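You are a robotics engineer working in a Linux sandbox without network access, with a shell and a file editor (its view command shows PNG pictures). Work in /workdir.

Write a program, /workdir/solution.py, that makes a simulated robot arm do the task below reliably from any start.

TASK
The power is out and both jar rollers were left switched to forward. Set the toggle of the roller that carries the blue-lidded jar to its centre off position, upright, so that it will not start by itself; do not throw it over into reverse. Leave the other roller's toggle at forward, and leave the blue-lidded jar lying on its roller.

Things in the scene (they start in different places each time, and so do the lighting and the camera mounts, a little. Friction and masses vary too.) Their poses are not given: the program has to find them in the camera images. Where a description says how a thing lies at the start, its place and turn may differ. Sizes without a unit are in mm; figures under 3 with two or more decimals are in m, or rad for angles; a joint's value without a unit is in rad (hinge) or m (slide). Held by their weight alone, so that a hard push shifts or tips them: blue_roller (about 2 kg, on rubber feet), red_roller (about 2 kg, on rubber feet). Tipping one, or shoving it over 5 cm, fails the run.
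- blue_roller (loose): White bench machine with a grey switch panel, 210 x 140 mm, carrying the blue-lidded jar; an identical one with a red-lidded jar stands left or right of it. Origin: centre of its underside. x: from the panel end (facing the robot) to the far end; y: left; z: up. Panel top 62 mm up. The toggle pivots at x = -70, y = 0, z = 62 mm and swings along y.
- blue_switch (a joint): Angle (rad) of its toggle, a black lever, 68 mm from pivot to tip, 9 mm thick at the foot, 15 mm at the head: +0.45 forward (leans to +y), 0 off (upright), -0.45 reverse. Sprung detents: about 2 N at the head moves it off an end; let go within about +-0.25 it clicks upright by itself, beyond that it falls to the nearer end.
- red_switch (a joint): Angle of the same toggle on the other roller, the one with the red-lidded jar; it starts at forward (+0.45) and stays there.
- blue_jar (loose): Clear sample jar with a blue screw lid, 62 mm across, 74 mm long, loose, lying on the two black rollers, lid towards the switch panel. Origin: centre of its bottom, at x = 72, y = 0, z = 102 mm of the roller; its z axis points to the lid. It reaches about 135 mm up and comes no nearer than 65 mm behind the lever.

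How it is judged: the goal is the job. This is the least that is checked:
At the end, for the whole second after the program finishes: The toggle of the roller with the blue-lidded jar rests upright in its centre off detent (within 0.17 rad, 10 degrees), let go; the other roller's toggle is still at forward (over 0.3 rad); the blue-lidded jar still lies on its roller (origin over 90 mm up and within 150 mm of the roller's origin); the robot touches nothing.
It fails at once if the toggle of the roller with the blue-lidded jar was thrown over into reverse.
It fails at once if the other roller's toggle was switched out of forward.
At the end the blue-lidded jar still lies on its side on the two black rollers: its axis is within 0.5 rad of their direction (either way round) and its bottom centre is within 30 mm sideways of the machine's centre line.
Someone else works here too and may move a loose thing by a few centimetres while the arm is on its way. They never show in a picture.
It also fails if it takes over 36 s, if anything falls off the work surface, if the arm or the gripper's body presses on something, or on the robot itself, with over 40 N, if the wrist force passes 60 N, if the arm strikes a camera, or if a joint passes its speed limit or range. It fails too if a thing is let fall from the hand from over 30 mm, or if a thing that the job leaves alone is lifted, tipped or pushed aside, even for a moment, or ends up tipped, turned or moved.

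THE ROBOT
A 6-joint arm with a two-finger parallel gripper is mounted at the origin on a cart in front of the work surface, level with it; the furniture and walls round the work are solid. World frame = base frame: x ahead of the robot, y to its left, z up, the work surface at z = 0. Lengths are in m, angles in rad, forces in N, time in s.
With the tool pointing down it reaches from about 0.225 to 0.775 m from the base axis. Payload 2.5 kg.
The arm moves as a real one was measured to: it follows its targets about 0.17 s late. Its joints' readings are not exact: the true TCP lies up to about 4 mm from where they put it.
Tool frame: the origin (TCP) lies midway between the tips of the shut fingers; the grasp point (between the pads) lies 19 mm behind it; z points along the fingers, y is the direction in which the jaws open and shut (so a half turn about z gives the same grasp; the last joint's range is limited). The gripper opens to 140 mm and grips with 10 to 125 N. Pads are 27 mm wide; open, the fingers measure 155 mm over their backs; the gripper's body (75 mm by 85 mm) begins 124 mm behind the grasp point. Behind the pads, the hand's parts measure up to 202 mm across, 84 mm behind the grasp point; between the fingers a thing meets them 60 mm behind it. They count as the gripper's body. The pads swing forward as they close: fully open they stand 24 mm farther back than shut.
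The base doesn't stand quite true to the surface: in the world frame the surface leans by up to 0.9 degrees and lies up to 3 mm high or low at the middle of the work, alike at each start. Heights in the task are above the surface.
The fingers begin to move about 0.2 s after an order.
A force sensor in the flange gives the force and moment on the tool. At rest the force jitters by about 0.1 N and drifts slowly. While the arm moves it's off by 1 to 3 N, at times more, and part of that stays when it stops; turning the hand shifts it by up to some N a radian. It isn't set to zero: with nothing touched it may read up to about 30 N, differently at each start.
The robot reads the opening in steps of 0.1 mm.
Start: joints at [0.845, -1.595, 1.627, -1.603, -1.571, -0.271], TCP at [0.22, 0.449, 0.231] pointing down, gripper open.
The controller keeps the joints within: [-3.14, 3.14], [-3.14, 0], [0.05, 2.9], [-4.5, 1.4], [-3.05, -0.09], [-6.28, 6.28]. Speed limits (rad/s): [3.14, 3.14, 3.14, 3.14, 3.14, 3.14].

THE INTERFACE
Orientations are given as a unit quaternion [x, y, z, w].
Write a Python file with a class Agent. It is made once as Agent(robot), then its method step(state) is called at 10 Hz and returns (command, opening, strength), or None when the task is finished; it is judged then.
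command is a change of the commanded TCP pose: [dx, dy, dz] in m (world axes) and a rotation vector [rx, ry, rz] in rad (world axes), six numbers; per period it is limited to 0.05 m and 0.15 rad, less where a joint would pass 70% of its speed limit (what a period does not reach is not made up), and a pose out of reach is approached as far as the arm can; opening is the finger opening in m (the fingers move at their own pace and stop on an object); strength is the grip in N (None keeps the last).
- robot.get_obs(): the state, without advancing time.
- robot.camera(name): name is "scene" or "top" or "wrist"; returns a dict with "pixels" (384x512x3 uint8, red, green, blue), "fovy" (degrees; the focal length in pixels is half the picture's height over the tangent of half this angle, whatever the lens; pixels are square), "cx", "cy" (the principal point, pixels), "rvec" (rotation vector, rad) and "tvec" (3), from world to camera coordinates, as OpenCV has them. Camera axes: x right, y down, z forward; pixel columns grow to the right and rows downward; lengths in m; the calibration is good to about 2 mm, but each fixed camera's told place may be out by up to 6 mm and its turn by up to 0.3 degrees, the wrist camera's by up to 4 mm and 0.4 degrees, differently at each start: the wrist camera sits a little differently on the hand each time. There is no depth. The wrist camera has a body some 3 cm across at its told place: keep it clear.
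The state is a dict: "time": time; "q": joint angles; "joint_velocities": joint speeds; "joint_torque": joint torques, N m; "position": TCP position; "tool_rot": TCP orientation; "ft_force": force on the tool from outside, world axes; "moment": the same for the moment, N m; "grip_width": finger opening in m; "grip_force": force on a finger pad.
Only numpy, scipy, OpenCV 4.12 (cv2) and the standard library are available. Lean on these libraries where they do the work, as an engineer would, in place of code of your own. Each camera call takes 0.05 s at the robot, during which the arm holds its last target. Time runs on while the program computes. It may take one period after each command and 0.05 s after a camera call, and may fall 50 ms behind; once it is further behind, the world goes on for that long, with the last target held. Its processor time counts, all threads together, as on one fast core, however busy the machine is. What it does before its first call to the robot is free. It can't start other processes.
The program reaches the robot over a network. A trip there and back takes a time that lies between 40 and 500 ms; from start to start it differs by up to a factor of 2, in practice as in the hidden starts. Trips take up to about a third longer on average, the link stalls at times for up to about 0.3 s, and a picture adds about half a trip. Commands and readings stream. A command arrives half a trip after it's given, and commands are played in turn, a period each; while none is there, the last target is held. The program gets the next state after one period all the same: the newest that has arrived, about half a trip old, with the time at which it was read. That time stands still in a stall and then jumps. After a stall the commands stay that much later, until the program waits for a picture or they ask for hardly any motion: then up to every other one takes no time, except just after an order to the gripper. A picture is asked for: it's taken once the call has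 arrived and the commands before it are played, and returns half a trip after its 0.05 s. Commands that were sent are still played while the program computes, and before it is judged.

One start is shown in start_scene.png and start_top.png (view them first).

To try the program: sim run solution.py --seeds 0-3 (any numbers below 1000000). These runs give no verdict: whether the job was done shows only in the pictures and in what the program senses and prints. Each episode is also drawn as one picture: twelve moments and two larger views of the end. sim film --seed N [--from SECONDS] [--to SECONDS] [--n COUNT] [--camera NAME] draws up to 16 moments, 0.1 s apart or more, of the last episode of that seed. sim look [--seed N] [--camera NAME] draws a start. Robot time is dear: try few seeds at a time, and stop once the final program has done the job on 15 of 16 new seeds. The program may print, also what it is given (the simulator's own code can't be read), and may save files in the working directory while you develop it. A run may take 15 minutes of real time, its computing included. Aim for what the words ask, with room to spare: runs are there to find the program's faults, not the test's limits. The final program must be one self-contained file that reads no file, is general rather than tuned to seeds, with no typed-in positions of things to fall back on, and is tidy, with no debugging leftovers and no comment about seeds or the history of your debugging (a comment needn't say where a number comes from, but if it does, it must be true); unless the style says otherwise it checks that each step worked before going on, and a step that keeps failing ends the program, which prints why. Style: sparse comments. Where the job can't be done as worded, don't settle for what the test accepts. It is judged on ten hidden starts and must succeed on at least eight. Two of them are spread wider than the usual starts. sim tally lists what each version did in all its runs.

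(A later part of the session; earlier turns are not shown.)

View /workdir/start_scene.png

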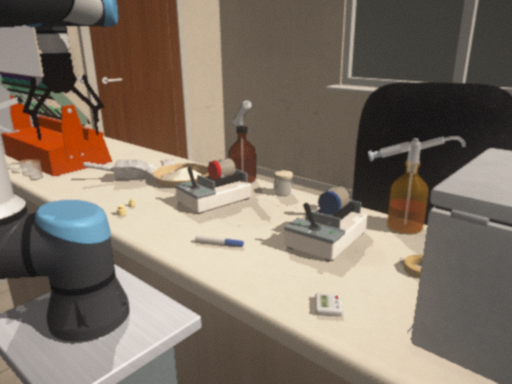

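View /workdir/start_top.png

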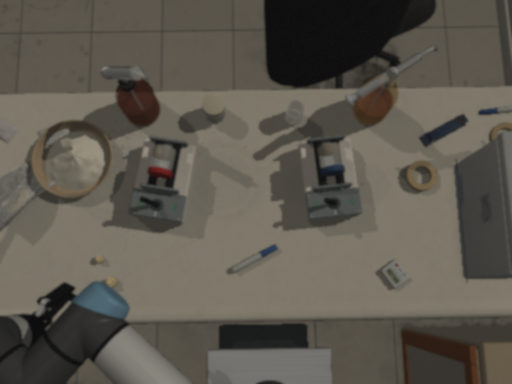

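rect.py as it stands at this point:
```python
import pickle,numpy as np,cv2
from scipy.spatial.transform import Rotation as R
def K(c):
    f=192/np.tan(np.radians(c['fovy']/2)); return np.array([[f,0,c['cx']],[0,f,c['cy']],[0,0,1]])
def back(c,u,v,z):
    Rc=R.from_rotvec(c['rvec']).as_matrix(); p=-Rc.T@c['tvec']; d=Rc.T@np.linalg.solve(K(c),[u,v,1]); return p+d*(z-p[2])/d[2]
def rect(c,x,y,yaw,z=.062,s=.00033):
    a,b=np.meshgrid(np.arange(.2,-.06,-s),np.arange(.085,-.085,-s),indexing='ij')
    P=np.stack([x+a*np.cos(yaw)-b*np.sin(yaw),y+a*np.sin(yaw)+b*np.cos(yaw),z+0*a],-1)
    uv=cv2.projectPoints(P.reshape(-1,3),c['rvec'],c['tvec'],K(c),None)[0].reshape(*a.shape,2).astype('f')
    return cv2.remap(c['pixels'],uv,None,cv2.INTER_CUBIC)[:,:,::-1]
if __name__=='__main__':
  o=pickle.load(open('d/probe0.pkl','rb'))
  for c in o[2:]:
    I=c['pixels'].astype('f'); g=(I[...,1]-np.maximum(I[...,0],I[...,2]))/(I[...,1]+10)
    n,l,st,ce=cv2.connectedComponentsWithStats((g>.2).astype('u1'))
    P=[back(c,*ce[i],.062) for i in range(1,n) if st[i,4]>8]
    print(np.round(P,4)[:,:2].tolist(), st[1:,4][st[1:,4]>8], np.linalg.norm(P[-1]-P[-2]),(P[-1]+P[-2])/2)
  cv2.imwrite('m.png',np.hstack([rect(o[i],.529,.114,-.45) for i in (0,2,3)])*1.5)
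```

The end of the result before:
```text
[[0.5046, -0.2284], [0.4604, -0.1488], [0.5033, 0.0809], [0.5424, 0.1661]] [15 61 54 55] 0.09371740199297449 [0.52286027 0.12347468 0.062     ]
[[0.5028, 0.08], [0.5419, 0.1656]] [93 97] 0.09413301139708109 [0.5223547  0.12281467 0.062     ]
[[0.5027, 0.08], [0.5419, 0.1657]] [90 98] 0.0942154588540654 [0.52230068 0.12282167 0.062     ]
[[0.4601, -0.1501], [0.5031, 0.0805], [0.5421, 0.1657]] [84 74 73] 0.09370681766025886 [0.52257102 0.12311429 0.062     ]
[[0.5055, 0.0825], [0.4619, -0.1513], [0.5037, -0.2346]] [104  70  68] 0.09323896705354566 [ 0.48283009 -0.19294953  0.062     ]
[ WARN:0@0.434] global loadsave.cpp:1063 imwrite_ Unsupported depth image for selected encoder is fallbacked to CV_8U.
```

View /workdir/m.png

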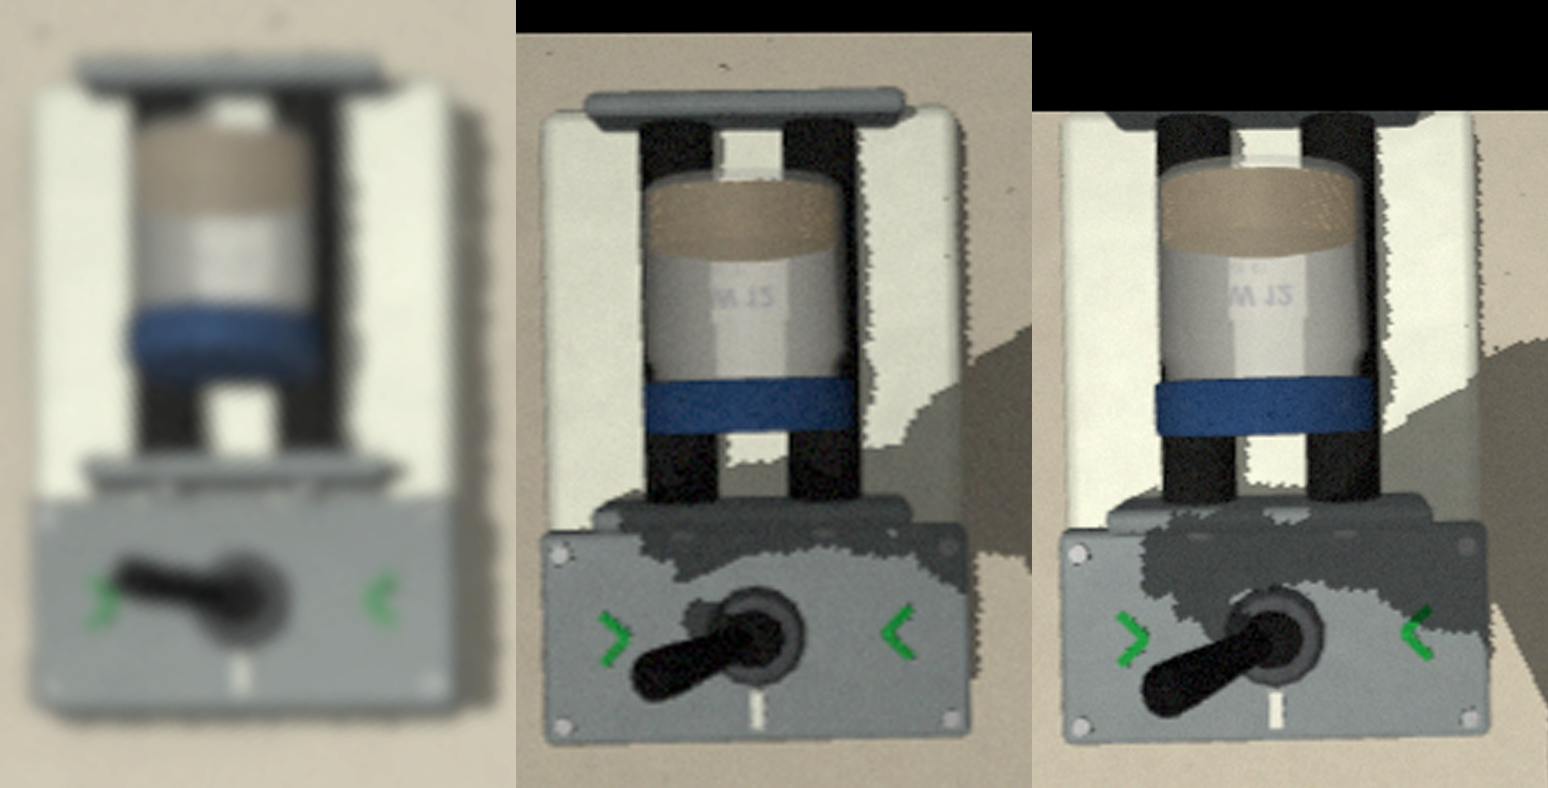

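```bash
cd /workdir; sim look --seed 0 --camera scene; python3 -c "
import pickle,numpy as np,cv2
o=pickle.load(open('d/probe0.pkl','rb'))
s=cv2.imread('pics/look_9.png')
cv2.imwrite('m.png',cv2.resize(np.hstack([o[0]['pixels'][:,:,::-1],s]),None,fx=2,fy=2,interpolation=cv2.INTER_CUBIC))"
```

View /workdir/m.png

```text
picture: /workdir/pics/look_9.png
```

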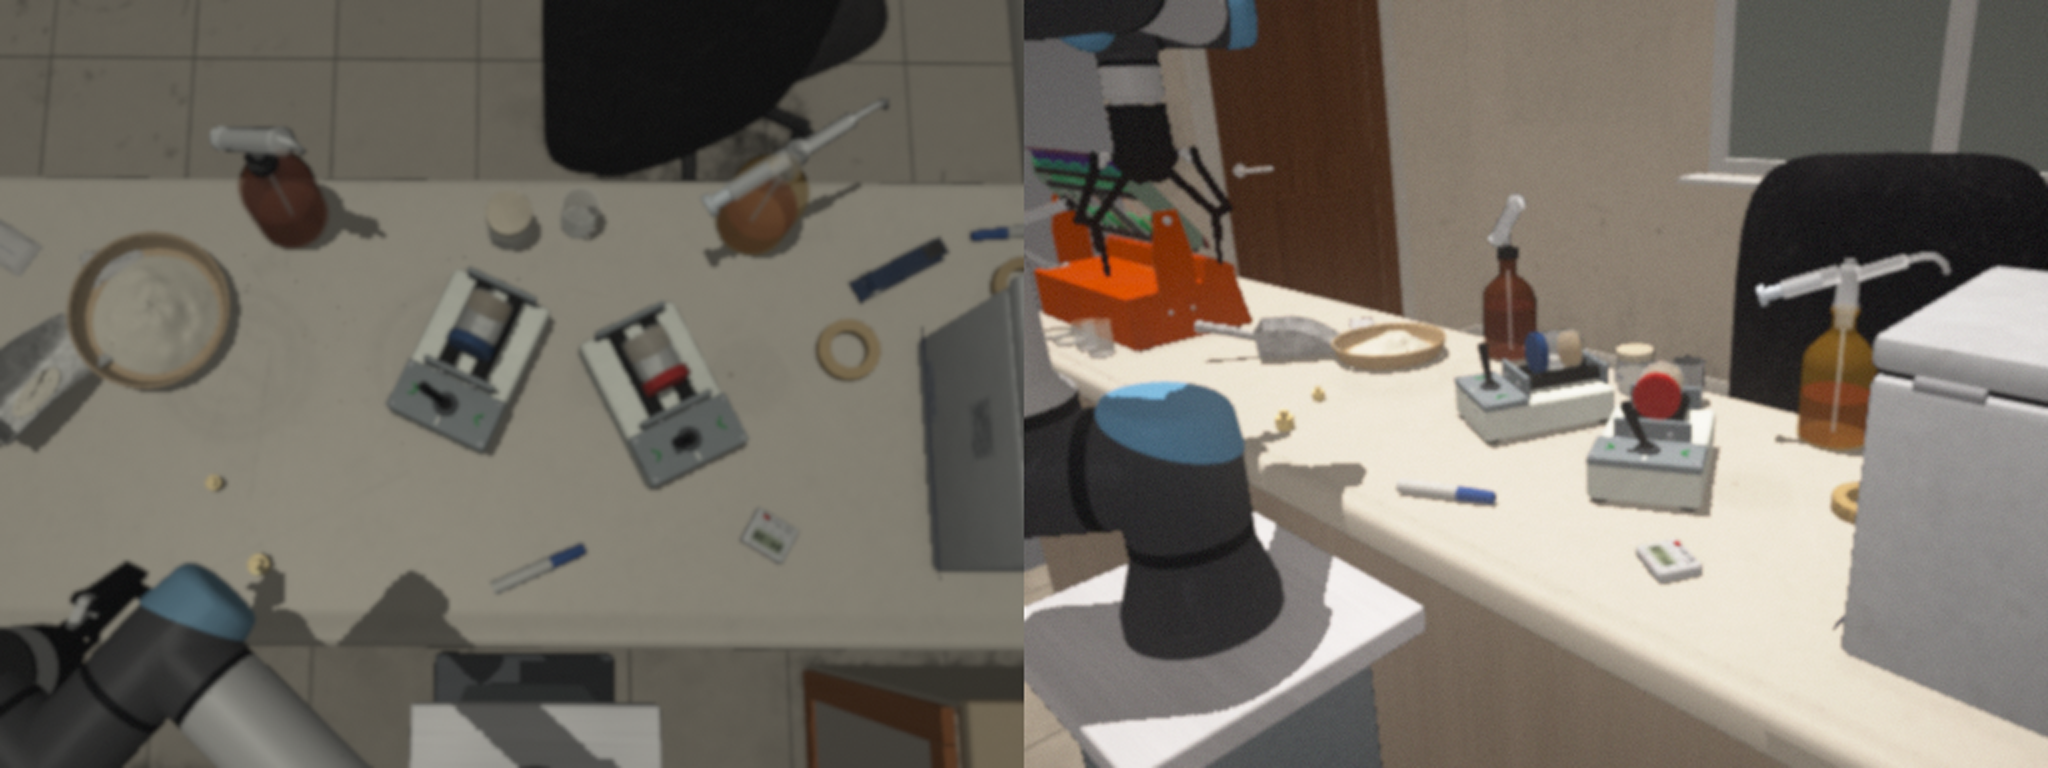

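```bash
cd /workdir; python3 -c "
from rect import *
t=pickle.load(open('d/probe0.pkl','rb'))[0]
s={'fovy': 48.24373665474412, 'cx': 255.93395899349488, 'cy': 194.93328330395445, 'rvec': np.array([ 1.77319723, -0.82159043,  0.53632068]), 'tvec': np.array([-0.33166189,  0.22633378,  0.86080859])}
P=lambda c:K(c)@np.c_[R.from_rotvec(c['rvec']).as_matrix(),c['tvec']]
for a,b in [((712,203),(1763,293)),((800,150),(1850,262)),((218,138),(1517,201)),((935,570),(1845,645))]:
  X=cv2.triangulatePoints(P(t),P(s),np.array(a)/2.,(np.array(b)-[1024,0])/2.); print((X[:3]/X[3]).T)
"
```

```text
[[ 0.74877165 -0.20607388  0.20941675]]
[[ 0.79699309 -0.30209121  0.2540197 ]]
[[0.81016869 0.34886618 0.28783778]]
[[ 0.32399152 -0.51697967  0.01899138]]
```

```bash
cd /workdir; cat > solution.py <<'E'
"""Set the toggle of the roller with the blue-lidded jar to off.

The jaws straddle the lever, centred on its pivot, and close to just over its
thickness: one pad pushes it upright while the other bars the way to reverse.
"""
from collections import namedtuple
from itertools import permutations

import cv2
import numpy as np
from scipy.ndimage import map_coordinates
from scipy.spatial.transform import Rotation

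PERIOD = 0.1
LAST_TRY_TIME = 23.0

# Panel frame: the roller's axes, with the origin on the surface under the pivot.
PANEL_Z = 0.062
CHEVRON_SPACING = 0.0935
LID_X = 0.074
LID_Z = 0.122

SURVEY_Z = 0.30
SURVEY_X = -0.02
READY_Z = 0.17
WORK_Z = 0.098
OPEN = 0.12
NARROW = 0.019
GRIP = 12.0
JAW_SPEED = 0.06
CONTACT_FORCE = 12.0
UPRIGHT = 0.12

Panel = namedtuple("Panel", "xy yaw")


class Failure(Exception):
    pass


class Contact(Failure):
    pass


def grid(xs, ys, zs):
    return np.stack(np.meshgrid(xs, ys, zs), -1).reshape(-1, 3).astype(float)


def to_world(panel, points):
    return Rotation.from_euler("z", panel.yaw).apply(points) + np.r_[panel.xy, 0.0]


def agree(a, b, distance, angle):
    return np.linalg.norm(a.xy - b.xy) < distance and abs(a.yaw - b.yaw) < angle


class View:
    def __init__(self, shot):
        rgb = cv2.GaussianBlur(shot["pixels"].astype(np.float32), (0, 0), 0.6)
        tint = np.median(rgb[::4, ::4].reshape(-1, 3), axis=0) + 1.0
        # Only half the tint is removed: the rest is taken as the bench's own colour.
        red, green, blue = cv2.split(rgb * np.sqrt(tint.mean() / tint))
        self.grey = rgb.mean(axis=2)
        self.green = (green - np.maximum(red, blue)) / (green + 10) > 0.18
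        self.blue = (blue - np.maximum(1.25 * red, green)) / (blue + 15) > 0.18
        focal = rgb.shape[0] / 2 / np.tan(np.radians(shot["fovy"]) / 2)
        self.matrix = np.array([[focal, 0, shot["cx"]], [0, focal, shot["cy"]], [0, 0, 1]])
        self.rotation = Rotation.from_rotvec(shot["rvec"]).as_matrix()
        self.centre = -self.rotation.T @ np.asarray(shot["tvec"])

    def sample(self, image, points):
        p = (points - self.centre) @ (self.matrix @ self.rotation).T
        rows_columns = [p[..., 1] / p[..., 2], p[..., 0] / p[..., 2]]
        return map_coordinates(image.astype(np.float32), rows_columns, order=1)

    def blobs(self, mask, min_area, max_area, height):
        """World xy of the mask's blobs, taken to lie at the given height."""
        mask = cv2.morphologyEx(mask.astype(np.uint8), cv2.MORPH_CLOSE, np.ones((3, 3), np.uint8))
        _, _, stats, centroids = cv2.connectedComponentsWithStats(mask)
        found = []
        for area, pixel in zip(stats[1:, cv2.CC_STAT_AREA], centroids[1:]):
            if min_area <= area <= max_area:
                ray = self.rotation.T @ np.linalg.solve(self.matrix, np.r_[pixel, 1.0])
                found.append((self.centre + ray * (height - self.centre[2]) / ray[2])[:2])
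        return found


def roller_pattern():
    """Points on a roller in the panel frame, and their relative brightness."""
    parts = [
        (grid(np.linspace(0.05, 0.16, 10), [-0.062, -0.054, 0.054, 0.062], [0.058]), 1.0),
        (grid([-0.026, -0.013, 0.013, 0.026], [-0.06, -0.045, -0.03, 0.045, 0.06], [PANEL_Z]), 0.6),
        (grid([0.052, 0.057], [-0.029, -0.022, 0.022, 0.029], [0.08]), 0.15),
        (grid([-0.004, 0.004], [-0.004, 0.004], [0.068]), 0.15),
        (grid([0.164], [-0.03, -0.015, 0.0, 0.015, 0.03], [0.095]), 0.5),
        (grid([LID_X], [-0.02, -0.01, 0.0, 0.01, 0.02], [LID_Z]), 0.35),
    ]
    return (np.vstack([points for points, _ in parts]),
            np.concatenate([np.full(len(points), shade) for points, shade in parts]))


def find_roller(view):
    """Rough panel pose from above: the best fit of a roller round any blue patch."""
    points, shades = roller_pattern()
    shades = (shades - shades.mean()) / shades.std()
    yaws = np.radians(np.arange(-100, 101, 4))
    turns = Rotation.from_euler("z", yaws).as_matrix()
    nudges = grid([-0.006, 0, 0.006], [-0.006, 0, 0.006], [0]) - [LID_X, 0, 0]
    around_lid = np.einsum("yij,npj->ynpi", turns, nudges[:, None] + points)
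    best, best_score = None, 0.7
    for lid in view.blobs(view.blue, 35, 700, LID_Z):
        seen = view.sample(view.grey, around_lid + np.r_[lid, 0.0])
        scores = (seen * shades).mean(axis=2) / (seen.std(axis=2) + 1.0)
        y, n = np.unravel_index(scores.argmax(), scores.shape)
        if scores[y, n] > best_score:
            best, best_score = Panel(lid + (turns[y] @ nudges[n])[:2], yaws[y]), scores[y, n]
    return best


def find_panel(view):
    """Exact panel pose from close by: two green chevrons with the blue lid behind them."""
    lid_zone = grid(np.linspace(0.06, 0.11, 21), np.linspace(-0.02, 0.02, 9), [0.13])
    best, best_error = None, 0.007
    for left, right in permutations(view.blobs(view.green, 15, 500, PANEL_Z), 2):
        across = left - right
        error = abs(np.linalg.norm(across) - CHEVRON_SPACING)
        panel = Panel((left + right) / 2, np.arctan2(-across[0], across[1]))
        if error < best_error and view.sample(view.blue, to_world(panel, lid_zone)).mean() > 0.1:
            best, best_error = panel, error
    return best


def lever_angle(view, panel):
    """The angle at which the lever's outline is darkest, or None if none stands out."""
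    outline = grid([0.0], np.linspace(-0.006, 0.006, 7), np.linspace(0.04, 0.062, 10))
    angles = np.linspace(-0.6, 0.6, 61)
    swings = Rotation.from_euler("x", -angles).as_matrix()
    points = np.einsum("aij,pj->api", swings, outline) + [0, 0, PANEL_Z]
    seen = view.sample(view.grey, to_world(panel, points.reshape(-1, 3)))
    shade = np.log(seen + 3.0).reshape(len(angles), -1).mean(axis=1)
    return angles[shade.argmin()] if np.median(shade) - shade.min() > 0.3 else None


class Agent:
    def __init__(self, robot):
        self.robot = robot
        self.state = None
        self.target = None
        self.opening = OPEN
        self.script = self.run()

    def step(self, state):
        self.state = state
        return next(self.script, None)

    def pose(self):
        return np.array(self.state["position"]), Rotation.from_quat(self.state["tool_rot"])

    def command(self, shift=(0, 0, 0), turn=(0, 0, 0)):
        position, rotation = self.target
        self.target = position + shift, Rotation.from_rotvec(turn) * rotation
        return np.r_[shift, turn].astype(float), self.opening, GRIP

    def move(self, panel, height, x=0.0, speed=0.25, guarded=False):
        """Bring the hand, pointing down and square to the panel, to rest over it."""
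        goal = to_world(panel, [x, 0.0, height])
        facing = Rotation.from_euler("xz", [np.pi, panel.yaw])
        free_force = np.array(self.state["ft_force"])

        def way_from(pose):
            return goal - pose[0], (facing * pose[1].inv()).as_rotvec()

        def check_force():
            if guarded and np.linalg.norm(self.state["ft_force"] - free_force) > CONTACT_FORCE:
                raise Contact("the hand met something on its way down")

        for _ in range(2):
            shift, turn = way_from(self.target)
            seconds = max(np.linalg.norm(shift) / speed, np.linalg.norm(turn) / 0.7)
            phases = np.linspace(0, np.pi, int(seconds / PERIOD) + 4)
            for share in -np.diff(np.cos(phases)) / 2:
                check_force()
                yield self.command(shift * share, turn * share)
            for _ in range(20):
                check_force()
                shift, turn = way_from(self.pose())
                still = np.abs(self.state["joint_velocities"]).max() < 0.03
                if still and np.linalg.norm(shift) < 0.0015 and np.linalg.norm(turn) < 0.01:
                    return
                yield self.command()
            self.target = self.pose()
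        raise Failure("the arm did not reach its target")

    def set_jaws(self, width, speed):
        steps = int(abs(width - self.opening) / (speed * PERIOD)) + 1
        for self.opening in np.linspace(self.opening, width, steps + 1)[1:]:
            yield self.command()
        for _ in range(20):
            if abs(self.state["grip_width"] - width) < 0.003:
                return True
            yield self.command()
        return False

    def look(self, camera, finder):
        for _ in range(2):
            view = View(self.robot.camera(camera))
            panel = finder(view)
            yield self.command()
            if panel is not None:
                break
        return view, panel

    def survey(self, guess):
        for x, y in [(0, 0), (-0.05, 0.05), (-0.05, -0.05)]:
            spot = Panel(to_world(guess, [x, y, 0.0])[:2], guess.yaw)
            yield from self.move(spot, SURVEY_Z, SURVEY_X)
            _, panel = yield from self.look("wrist", find_panel)
            if panel is not None:
                return panel
        raise Failure("the wrist camera cannot find the blue jar's switch panel")

    def line_up(self, panel):
        """Hover over the lever until a fresh look confirms the place; return it and the angle."""
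        for _ in range(4):
            yield from self.move(panel, READY_Z, speed=0.15)
            view, seen = yield from self.look("wrist", find_panel)
            if seen is None:
                panel = yield from self.survey(panel)
            elif agree(seen, panel, 0.006, 0.08):
                return seen, lever_angle(view, seen)
            else:
                panel = seen
        raise Failure("the switch panel's place would not settle")

    def centre_lever(self, panel):
        """One try at straddling the lever and closing on it; ends down by the lever, open."""
        try:
            yield from self.move(panel, WORK_Z, speed=0.05, guarded=True)
        except Contact as contact:
            print(contact)
            return panel
        _, seen = yield from self.look("wrist", find_panel)
        if seen is None or not agree(seen, panel, 0.012, 0.15):
            print("the roller has moved")
            return panel
        if not agree(seen, panel, 0.002, 0.04):
            panel = seen
            yield from self.move(panel, WORK_Z, speed=0.05)
        if not (yield from self.set_jaws(NARROW, JAW_SPEED)):
            print("the jaws stopped short")
        if not (yield from self.set_jaws(OPEN, 2 * JAW_SPEED)):
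            raise Failure("the jaws did not open again")
        return panel

    def switch_off(self):
        _, panel = yield from self.look("top", find_roller)
        if panel is None:
            raise Failure("the top camera cannot find a roller with a blue-lidded jar")
        panel = yield from self.survey(panel)
        panel, angle = yield from self.line_up(panel)
        while angle is None or abs(angle) > UPRIGHT:
            if self.state["time"] > LAST_TRY_TIME:
                raise Failure(f"no time for another try, and the lever's angle reads {angle}")
            panel = yield from self.centre_lever(panel)
            yield from self.move(panel, READY_Z, speed=0.15)
            panel, angle = yield from self.line_up(panel)
        print(f"The toggle is off: it stands at {angle:+.2f} rad.")

    def run(self):
        self.target = self.pose()
        try:
            yield from self.switch_off()
        except Failure as failure:
            print(f"Stopped: {failure}.")
            self.opening = OPEN
            while self.target[0][2] < READY_Z:
                yield self.command(shift=(0, 0, 0.01))
E
mkdir -p tops; for s in $(seq 100 139); do p=$(sim look --seed $s --camera top | awk '{print $2}'); mv $p tops/$s.png; done
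cat > off.py <<'E'
import pickle,glob,time,numpy as np,cv2,solution as S,re,inspect
o=pickle.load(open('d/probe0.pkl','rb'))
for c in o[1:]:
    t=time.time();v=S.View(c);p=S.find_panel(v);print(p,p and S.lever_angle(v,p),time.time()-t)
src=inspect.getsource(S.find_roller).replace("        if scores[y, n] >","        print(round(scores[y,n],2),end=' ')\n        if scores[y, n] >"); exec(src,S.__dict__)
T=[]
for f in sorted(glob.glob('tops/*.png')):
    c=dict(o[0]);I=cv2.imread(f);c['pixels']=I[:,:,::-1].copy();t=time.time();v=S.View(c);p=S.find_roller(v);print(f,p,round(time.time()-t,3))
    I[v.blue]=(255,100,0)
    if p:
        q=(S.to_world(p,np.array([[-.035,-.07,.062],[-.035,.07,.062],[.175,.07,.062],[.175,-.07,.062]]))-v.centre)@(v.matrix@v.rotation).T
        cv2.polylines(I,[(q[:,:2]/q[:,2:]).round().astype('i')],True,(0,255,255))
    T.append(I[70:290,100:440])
cv2.imwrite('m.png',np.vstack([np.hstack(T[i:i+5]) for i in range(0,40,5)]))
E
python3 off.py
```

View /workdir/m.png

```text
None None 0.01136016845703125
Panel(xy=array([0.52281176, 0.12347966]), yaw=np.float64(-0.42784624794627313)) 0.36 0.009824037551879883
Panel(xy=array([0.52240999, 0.12269281]), yaw=np.float64(-0.42904687530023033)) 0.38 0.008533000946044922
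Panel(xy=array([0.52234351, 0.12272353]), yaw=np.float64(-0.4306398720355333)) 0.38 0.00809931755065918
Panel(xy=array([0.5226339 , 0.12304572]), yaw=np.float64(-0.4282005726359883)) 0.36 0.009585142135620117
None None 0.008486509323120117
tops/100.png None 0.011
0.51 0.45 0.93 0.38 tops/101.png Panel(xy=array([ 0.46791409, -0.20622162]), yaw=np.float64(0.06981317007977318)) 0.019
0.53 0.42 tops/102.png None 0.015
0.52 0.45 0.95 0.36 tops/103.png Panel(xy=array([ 0.52059867, -0.07852013]), yaw=np.float64(0.2792526803190927)) 0.018
0.52 0.46 0.97 0.38 tops/104.png Panel(xy=array([0.51747746, 0.14188212]), yaw=np.float64(-0.3490658503988659)) 0.018
0.49 0.46 0.95 0.37 tops/105.png Panel(xy=array([0.53691338, 0.10516147]), yaw=np.float64(0.06981317007977318)) 0.018
0.5 0.43 0.93 0.47 tops/106.png Panel(xy=array([ 0.52012357, -0.12198001]), yaw=np.float64(0.0)) 0.019
0.47 0.46 0.94 0.38 tops/107.png Panel(xy=array([0.54652753, 0.06759933]), yaw=np.float64(0.20943951023931956)) 0.019
0.53 0.46 0.97 0.41 tops/108.png Panel(xy=array([0.56610848, 0.06407102]), yaw=np.float64(-0.13962634015954636)) 0.018
0.48 0.45 0.97 0.37 tops/109.png Panel(xy=array([ 0.39351092, -0.25751758]), yaw=np.float64(-0.13962634015954636)) 0.019
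0.45 0.49 0.85 0.28 tops/110.png Panel(xy=array([ 0.42495289, -0.02457188]), yaw=np.float64(0.0)) 0.022
0.53 0.9 0.52 tops/111.png Panel(xy=array([0.53930205, 0.0792518 ]), yaw=np.float64(0.20943951023931956)) 0.018
0.54 0.45 0.96 0.47 tops/112.png Panel(xy=array([0.43464567, 0.30044221]), yaw=np.float64(-0.4188790204786391)) 0.019
0.43 0.35 tops/113.png None 0.015
0.49 0.51 0.94 0.36 tops/114.png Panel(xy=array([ 0.54917032, -0.17654501]), yaw=np.float64(0.13962634015954636)) 0.019
0.55 0.47 0.95 0.38 tops/115.png Panel(xy=array([ 0.39007972, -0.19466772]), yaw=np.float64(0.2792526803190927)) 0.019
0.38 tops/116.png None 0.015
0.52 0.45 0.85 0.35 tops/117.png Panel(xy=array([0.49810322, 0.17081256]), yaw=np.float64(-0.20943951023931956)) 0.019
0.49 0.53 0.94 0.38 tops/118.png Panel(xy=array([ 0.48928438, -0.25687762]), yaw=np.float64(-0.2792526803190927)) 0.019
0.54 0.49 0.96 0.38 tops/119.png Panel(xy=array([0.55279733, 0.14592798]), yaw=np.float64(-0.2792526803190927)) 0.018
0.58 0.46 0.96 0.36 tops/120.png Panel(xy=array([0.57717423, 0.15491736]), yaw=np.float64(0.13962634015954636)) 0.018
0.55 0.4 tops/121.png None 0.014
0.55 tops/122.png None 0.014
0.43 0.59 0.87 0.42 tops/123.png Panel(xy=array([ 0.55706368, -0.1865225 ]), yaw=np.float64(-0.2792526803190927)) 0.019
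0.53 0.96 0.36 tops/124.png Panel(xy=array([ 0.53767565, -0.21716161]), yaw=np.float64(0.20943951023931956)) 0.017
tops/125.png None 0.01
0.58 0.45 0.96 0.28 tops/126.png Panel(xy=array([0.45077499, 0.10612281]), yaw=np.float64(0.4886921905584123)) 0.019
0.53 0.96 0.37 tops/127.png Panel(xy=array([0.58216916, 0.12282666]), yaw=np.float64(0.3490658503988659)) 0.019
0.49 0.56 0.97 0.4 tops/128.png Panel(xy=array([ 0.53896162, -0.07412915]), yaw=np.float64(-0.06981317007977318)) 0.02
0.42 0.96 0.39 tops/129.png Panel(xy=array([ 0.52202606, -0.21685685]), yaw=np.float64(0.3490658503988659)) 0.017
0.58 0.44 0.95 0.4 tops/130.png Panel(xy=array([ 0.52488682, -0.19763711]), yaw=np.float64(-0.06981317007977318)) 0.018
0.48 0.45 0.95 0.39 tops/131.png Panel(xy=array([0.54807076, 0.12897707]), yaw=np.float64(-0.3490658503988659)) 0.018
0.53 0.46 0.95 0.42 tops/132.png Panel(xy=array([ 0.5637876 , -0.16193676]), yaw=np.float64(0.2792526803190927)) 0.018
0.46 0.39 tops/133.png None 0.015
0.54 0.53 0.97 0.3 tops/134.png Panel(xy=array([ 0.4057646 , -0.27726914]), yaw=np.float64(0.20943951023931956)) 0.018
0.39 0.53 tops/135.png None 0.016
0.42 0.46 0.95 tops/136.png Panel(xy=array([0.55932348, 0.07518393]), yaw=np.float64(-0.13962634015954636)) 0.017
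0.42 0.46 0.96 0.4 tops/137.png Panel(xy=array([0.54619408, 0.21739168]), yaw=np.float64(0.13962634015954636)) 0.02
tops/138.png None 0.01
0.53 0.47 0.95 0.47 tops/139.png Panel(xy=array([0.56516425, 0.12309478]), yaw=np.float64(-0.4188790204786391)) 0.019
```

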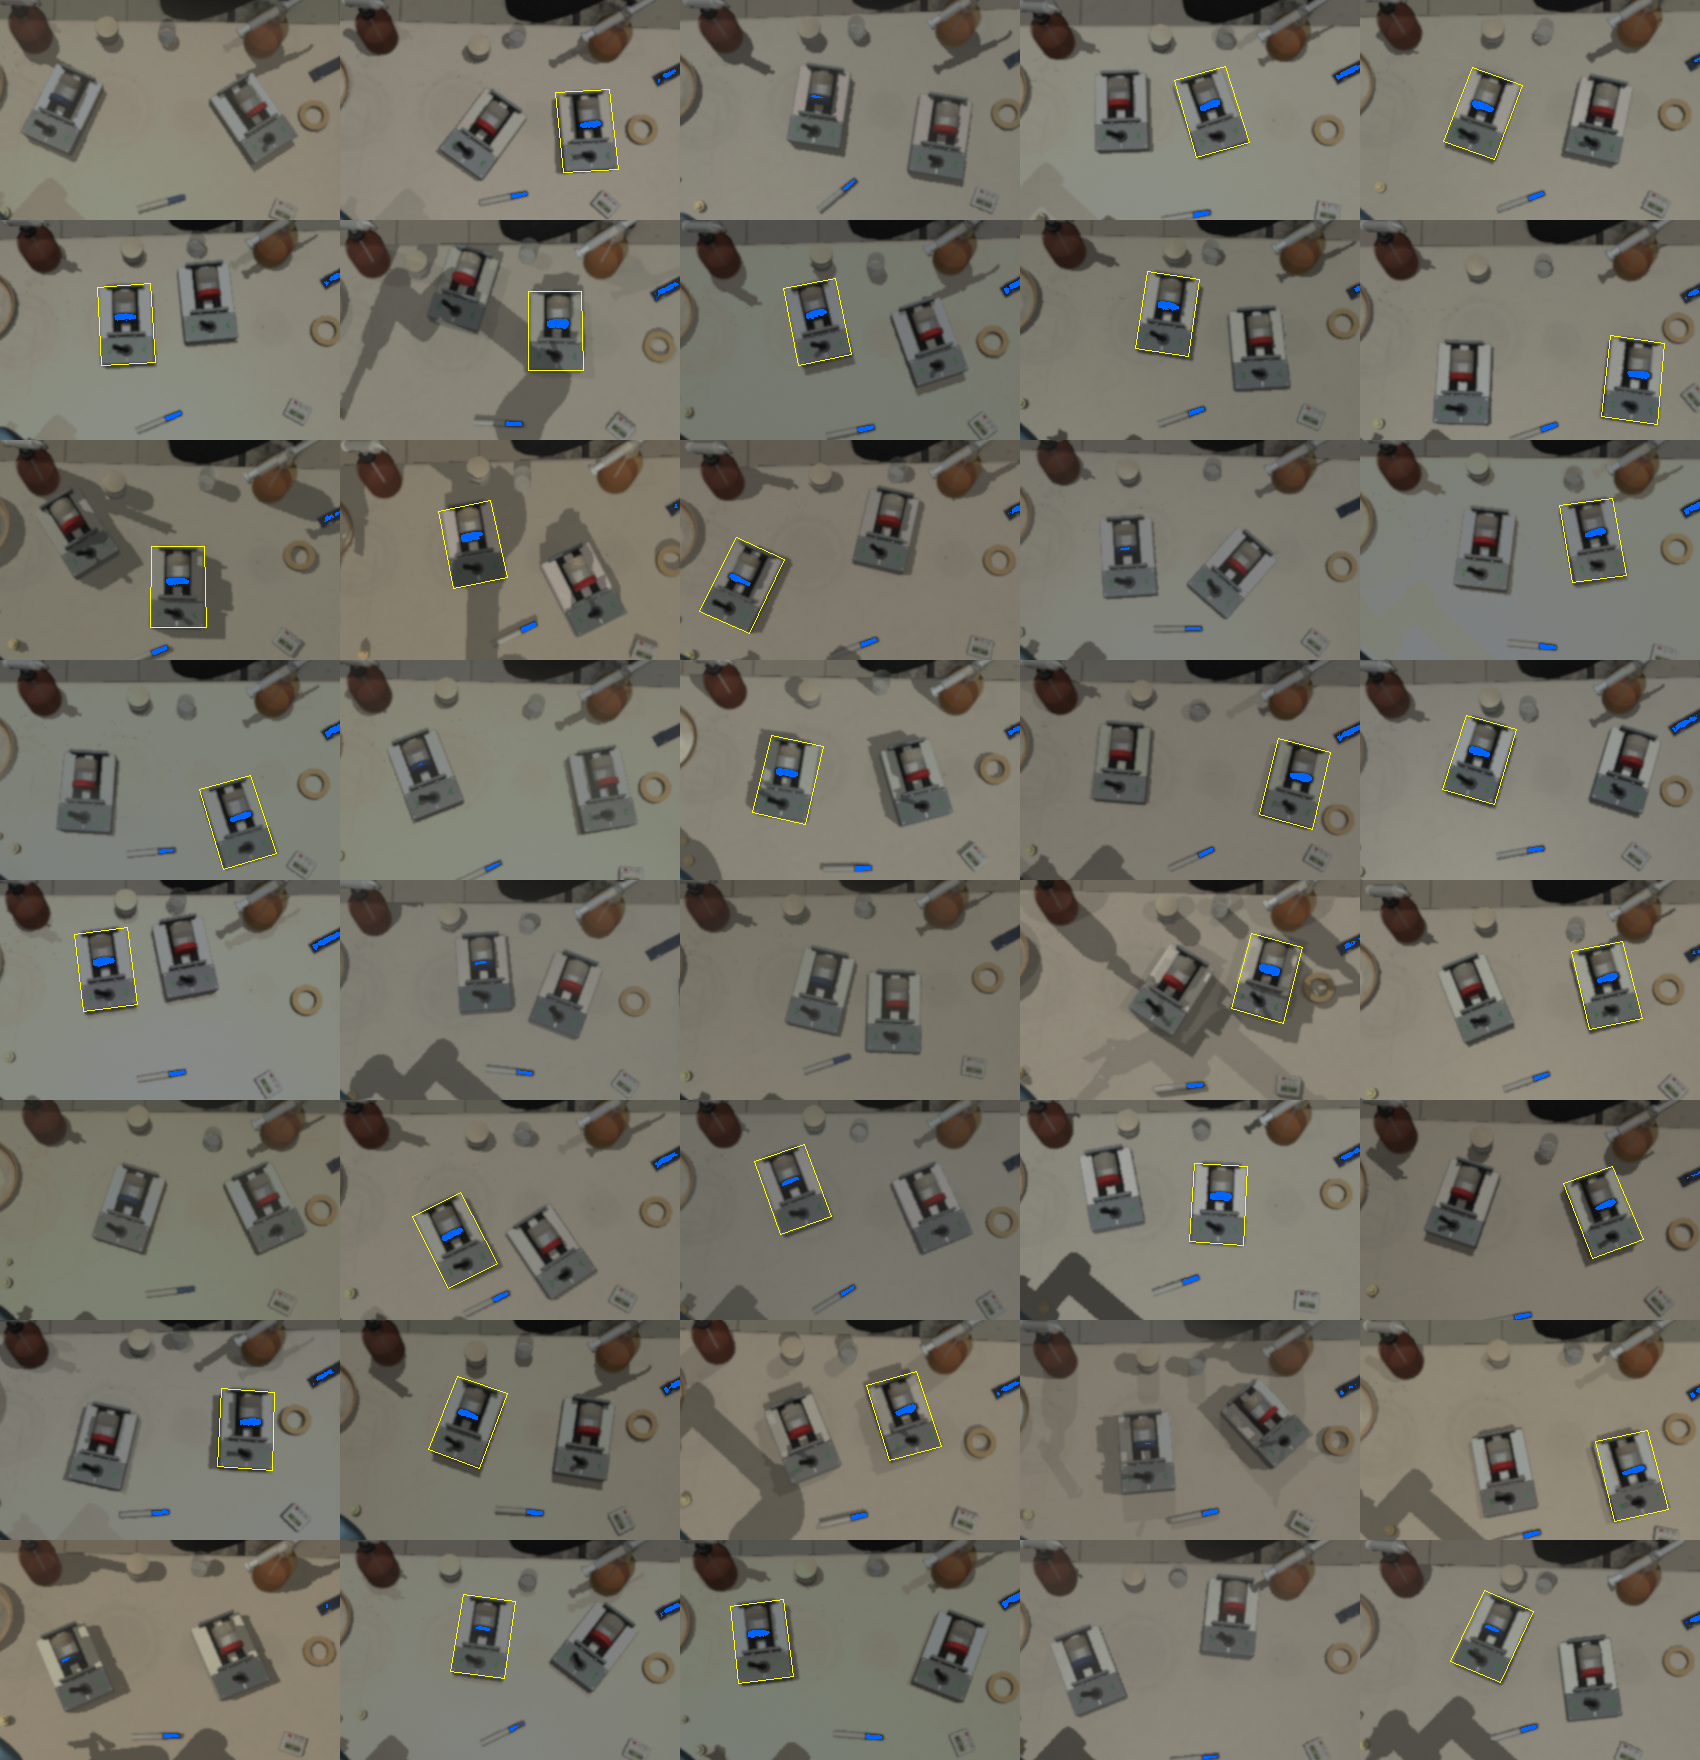

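```bash
cd /workdir; python3 - <<'E'
s=open('solution.py').read()
a=s.index("        tint = np.median"); b=s.index("        focal =")
s=s[:a]+'''        # Haze and the light's tint are taken out: black becomes 0 and the bench 1.
        black, bench = np.percentile(rgb[::3, ::3].reshape(-1, 3), [1, 60], axis=0)
        rgb = np.maximum((rgb - black) / np.maximum(bench - black, 1.0), 0.0)
        red, green, blue = np.moveaxis(rgb, 2, 0)
        self.grey = rgb.mean(axis=2)
        self.green = (green - np.maximum(red, blue)) / (green + 0.1) > 0.2
        self.blueness = (blue - np.maximum(red, green)) / (blue + 0.15)
'''+s[b:]
s=s.replace("    for lid in view.blobs(view.blue, 35, 700, LID_Z):","    patches = [view.blobs(view.blueness > level, 30, 700, LID_Z) for level in (0.17, 0.25, 0.35)]\n    for lid in chain(*patches):")
s=s.replace("import permutations","import chain, permutations").replace("seen.std(axis=2) + 1.0","seen.std(axis=2) + 0.01").replace("seen + 3.0","seen + 0.04")
s=s.replace("    best, best_error = None, 0.007\n","    blue = view.blueness > 0.25\n    best, best_error = None, 0.007\n").replace("view.sample(view.blue,","view.sample(blue,")
open('solution.py','w').write(s)
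E
sed -i 's/I\[v.blue\]=(255,100,0)/I[v.blueness>.17]=(255,255,0);I[v.blueness>.25]=(255,100,0);I[v.blueness>.35]=(255,0,100)/; s/print(f,p,round/print(f,p is not None,round/' off.py; python3 off.py
python3 - <<'E'
import pickle,numpy as np,cv2,solution as S
o=pickle.load(open('d/probe0.pkl','rb'));T=[]
for c in o[2:4]:
    v=S.View(c);p=S.find_panel(v);I=cv2.resize(cv2.convertScaleAbs(c['pixels'][130:250,160:310,::-1],alpha=2.5),None,fx=6,fy=6,interpolation=0)
    for a in (0,.38,.45):
      for r in (0,.04,.061,.068):
        q=(S.to_world(p,[0,r*np.sin(a),.062+r*np.cos(a)])-v.centre)@(v.matrix@v.rotation).T
        cv2.circle(I,tuple(((q[:2]/q[2]-[160,130]+.5)*6).astype(int)),3,(0,0,255) if a==.45 else (0,255,255),-1)
    T.append(I)
cv2.imwrite('m2.png',np.hstack(T))
E
```

View /workdir/m.png

View /workdir/m2.png

```text
None None 0.018091440200805664
Panel(xy=array([0.52274202, 0.12337004]), yaw=np.float64(-0.4275523940645958)) 0.36 0.01096796989440918
Panel(xy=array([0.52239571, 0.12264579]), yaw=np.float64(-0.42856471797821155)) 0.38 0.011292695999145508
Panel(xy=array([0.52239723, 0.1226675 ]), yaw=np.float64(-0.4265467023898256)) 0.38 0.009822607040405273
Panel(xy=array([0.52266989, 0.12288219]), yaw=np.float64(-0.43221168097498075)) 0.36 0.010944843292236328
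None None 0.009557485580444336
0.55 0.94 0.39 0.37 0.63 0.55 0.39 tops/100.png True 0.025
0.5 0.45 0.93 0.38 0.56 0.51 0.45 0.93 0.38 0.38 tops/101.png True 0.029
0.55 0.43 0.96 0.42 0.67 0.55 0.95 0.42 tops/102.png True 0.026
0.51 0.46 0.94 0.36 0.48 0.46 0.94 0.36 0.36 tops/103.png True 0.026
0.54 0.47 0.96 0.38 0.58 0.54 0.47 0.96 0.37 0.54 0.38 tops/104.png True 0.029
0.51 0.47 0.95 0.37 0.59 0.45 0.47 0.95 0.37 0.37 tops/105.png True 0.031
0.5 0.45 0.93 0.46 0.5 0.45 0.93 0.45 0.5 0.94 0.46 tops/106.png True 0.031
0.48 0.46 0.95 0.38 0.48 0.46 0.94 0.38 0.48 0.38 tops/107.png True 0.032
0.54 0.59 0.96 0.42 0.56 0.54 0.59 0.97 0.41 0.54 0.4 tops/108.png True 0.029
0.5 0.58 0.96 0.37 0.5 0.58 0.97 0.38 0.38 tops/109.png True 0.026
0.47 0.55 0.85 0.28 0.47 0.52 0.84 0.28 0.47 0.28 tops/110.png True 0.029
0.55 0.49 0.9 0.52 0.55 0.49 0.9 0.52 0.55 0.9 0.52 tops/111.png True 0.028
0.55 0.47 0.94 0.46 0.55 0.47 0.95 0.47 0.56 0.47 tops/112.png True 0.028
0.49 0.46 0.96 0.36 0.55 0.46 0.46 0.95 0.37 tops/113.png True 0.025
0.51 0.52 0.94 0.36 0.49 0.51 0.51 0.94 0.37 0.51 0.37 tops/114.png True 0.029
0.56 0.46 0.95 0.37 0.56 0.47 0.95 0.38 0.54 tops/115.png True 0.027
0.47 0.46 0.46 0.96 0.38 0.49 0.96 0.38 tops/116.png True 0.025
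0.54 0.5 0.85 0.35 0.54 0.53 0.49 0.85 0.35 0.53 0.85 0.35 tops/117.png True 0.03
0.48 0.53 0.94 0.38 0.48 0.53 0.94 0.38 0.38 tops/118.png True 0.026
0.54 0.49 0.95 0.38 0.53 0.49 0.95 0.37 0.37 tops/119.png True 0.027
0.58 0.45 0.95 0.36 0.58 0.46 0.96 0.36 0.36 tops/120.png True 0.027
0.54 0.46 0.96 0.41 0.59 0.55 0.94 0.4 tops/121.png True 0.025
0.55 0.57 0.96 0.33 0.57 0.53 0.33 0.55 tops/122.png True 0.024
0.46 0.57 0.87 0.42 0.54 0.46 0.57 0.87 0.42 0.46 0.42 tops/123.png True 0.027
0.54 0.47 0.96 0.36 0.54 0.47 0.96 0.36 0.36 tops/124.png True 0.026
0.54 0.46 0.96 0.39 0.56 0.54 0.39 tops/125.png True 0.022
0.58 0.48 0.96 0.28 0.58 0.48 0.96 0.28 0.58 0.28 tops/126.png True 0.027
0.56 0.46 0.96 0.37 0.57 0.56 0.96 0.37 tops/127.png True 0.023
0.49 0.57 0.97 0.4 0.58 0.52 0.58 0.97 0.4 0.52 0.4 tops/128.png True 0.029
0.45 0.46 0.95 0.39 0.45 0.46 0.95 0.38 0.39 tops/129.png True 0.026
0.58 0.45 0.94 0.39 0.62 0.58 0.45 0.94 0.4 0.4 tops/130.png True 0.027
0.5 0.47 0.94 0.39 0.44 0.5 0.47 0.95 0.39 0.39 tops/131.png True 0.027
0.53 0.46 0.95 0.42 0.55 0.53 0.46 0.95 0.42 0.53 0.95 0.42 tops/132.png True 0.03
0.47 0.47 0.88 0.39 0.47 0.48 0.89 0.39 0.39 tops/133.png True 0.026
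0.56 0.54 0.97 0.3 0.56 0.54 0.97 0.3 0.56 0.3 tops/134.png True 0.027
0.42 0.47 0.83 0.52 0.56 0.42 0.46 0.84 0.52 0.44 tops/135.png True 0.028
0.45 0.46 0.96 0.36 0.54 0.45 0.46 0.95 0.38 tops/136.png True 0.027
0.44 0.46 0.96 0.4 0.59 0.44 0.46 0.96 0.4 0.44 0.4 tops/137.png True 0.029
0.47 0.96 0.34 0.47 0.35 tops/138.png True 0.02
0.55 0.53 0.96 0.47 0.55 0.51 0.96 0.47 0.54 0.47 tops/139.png True 0.028
```

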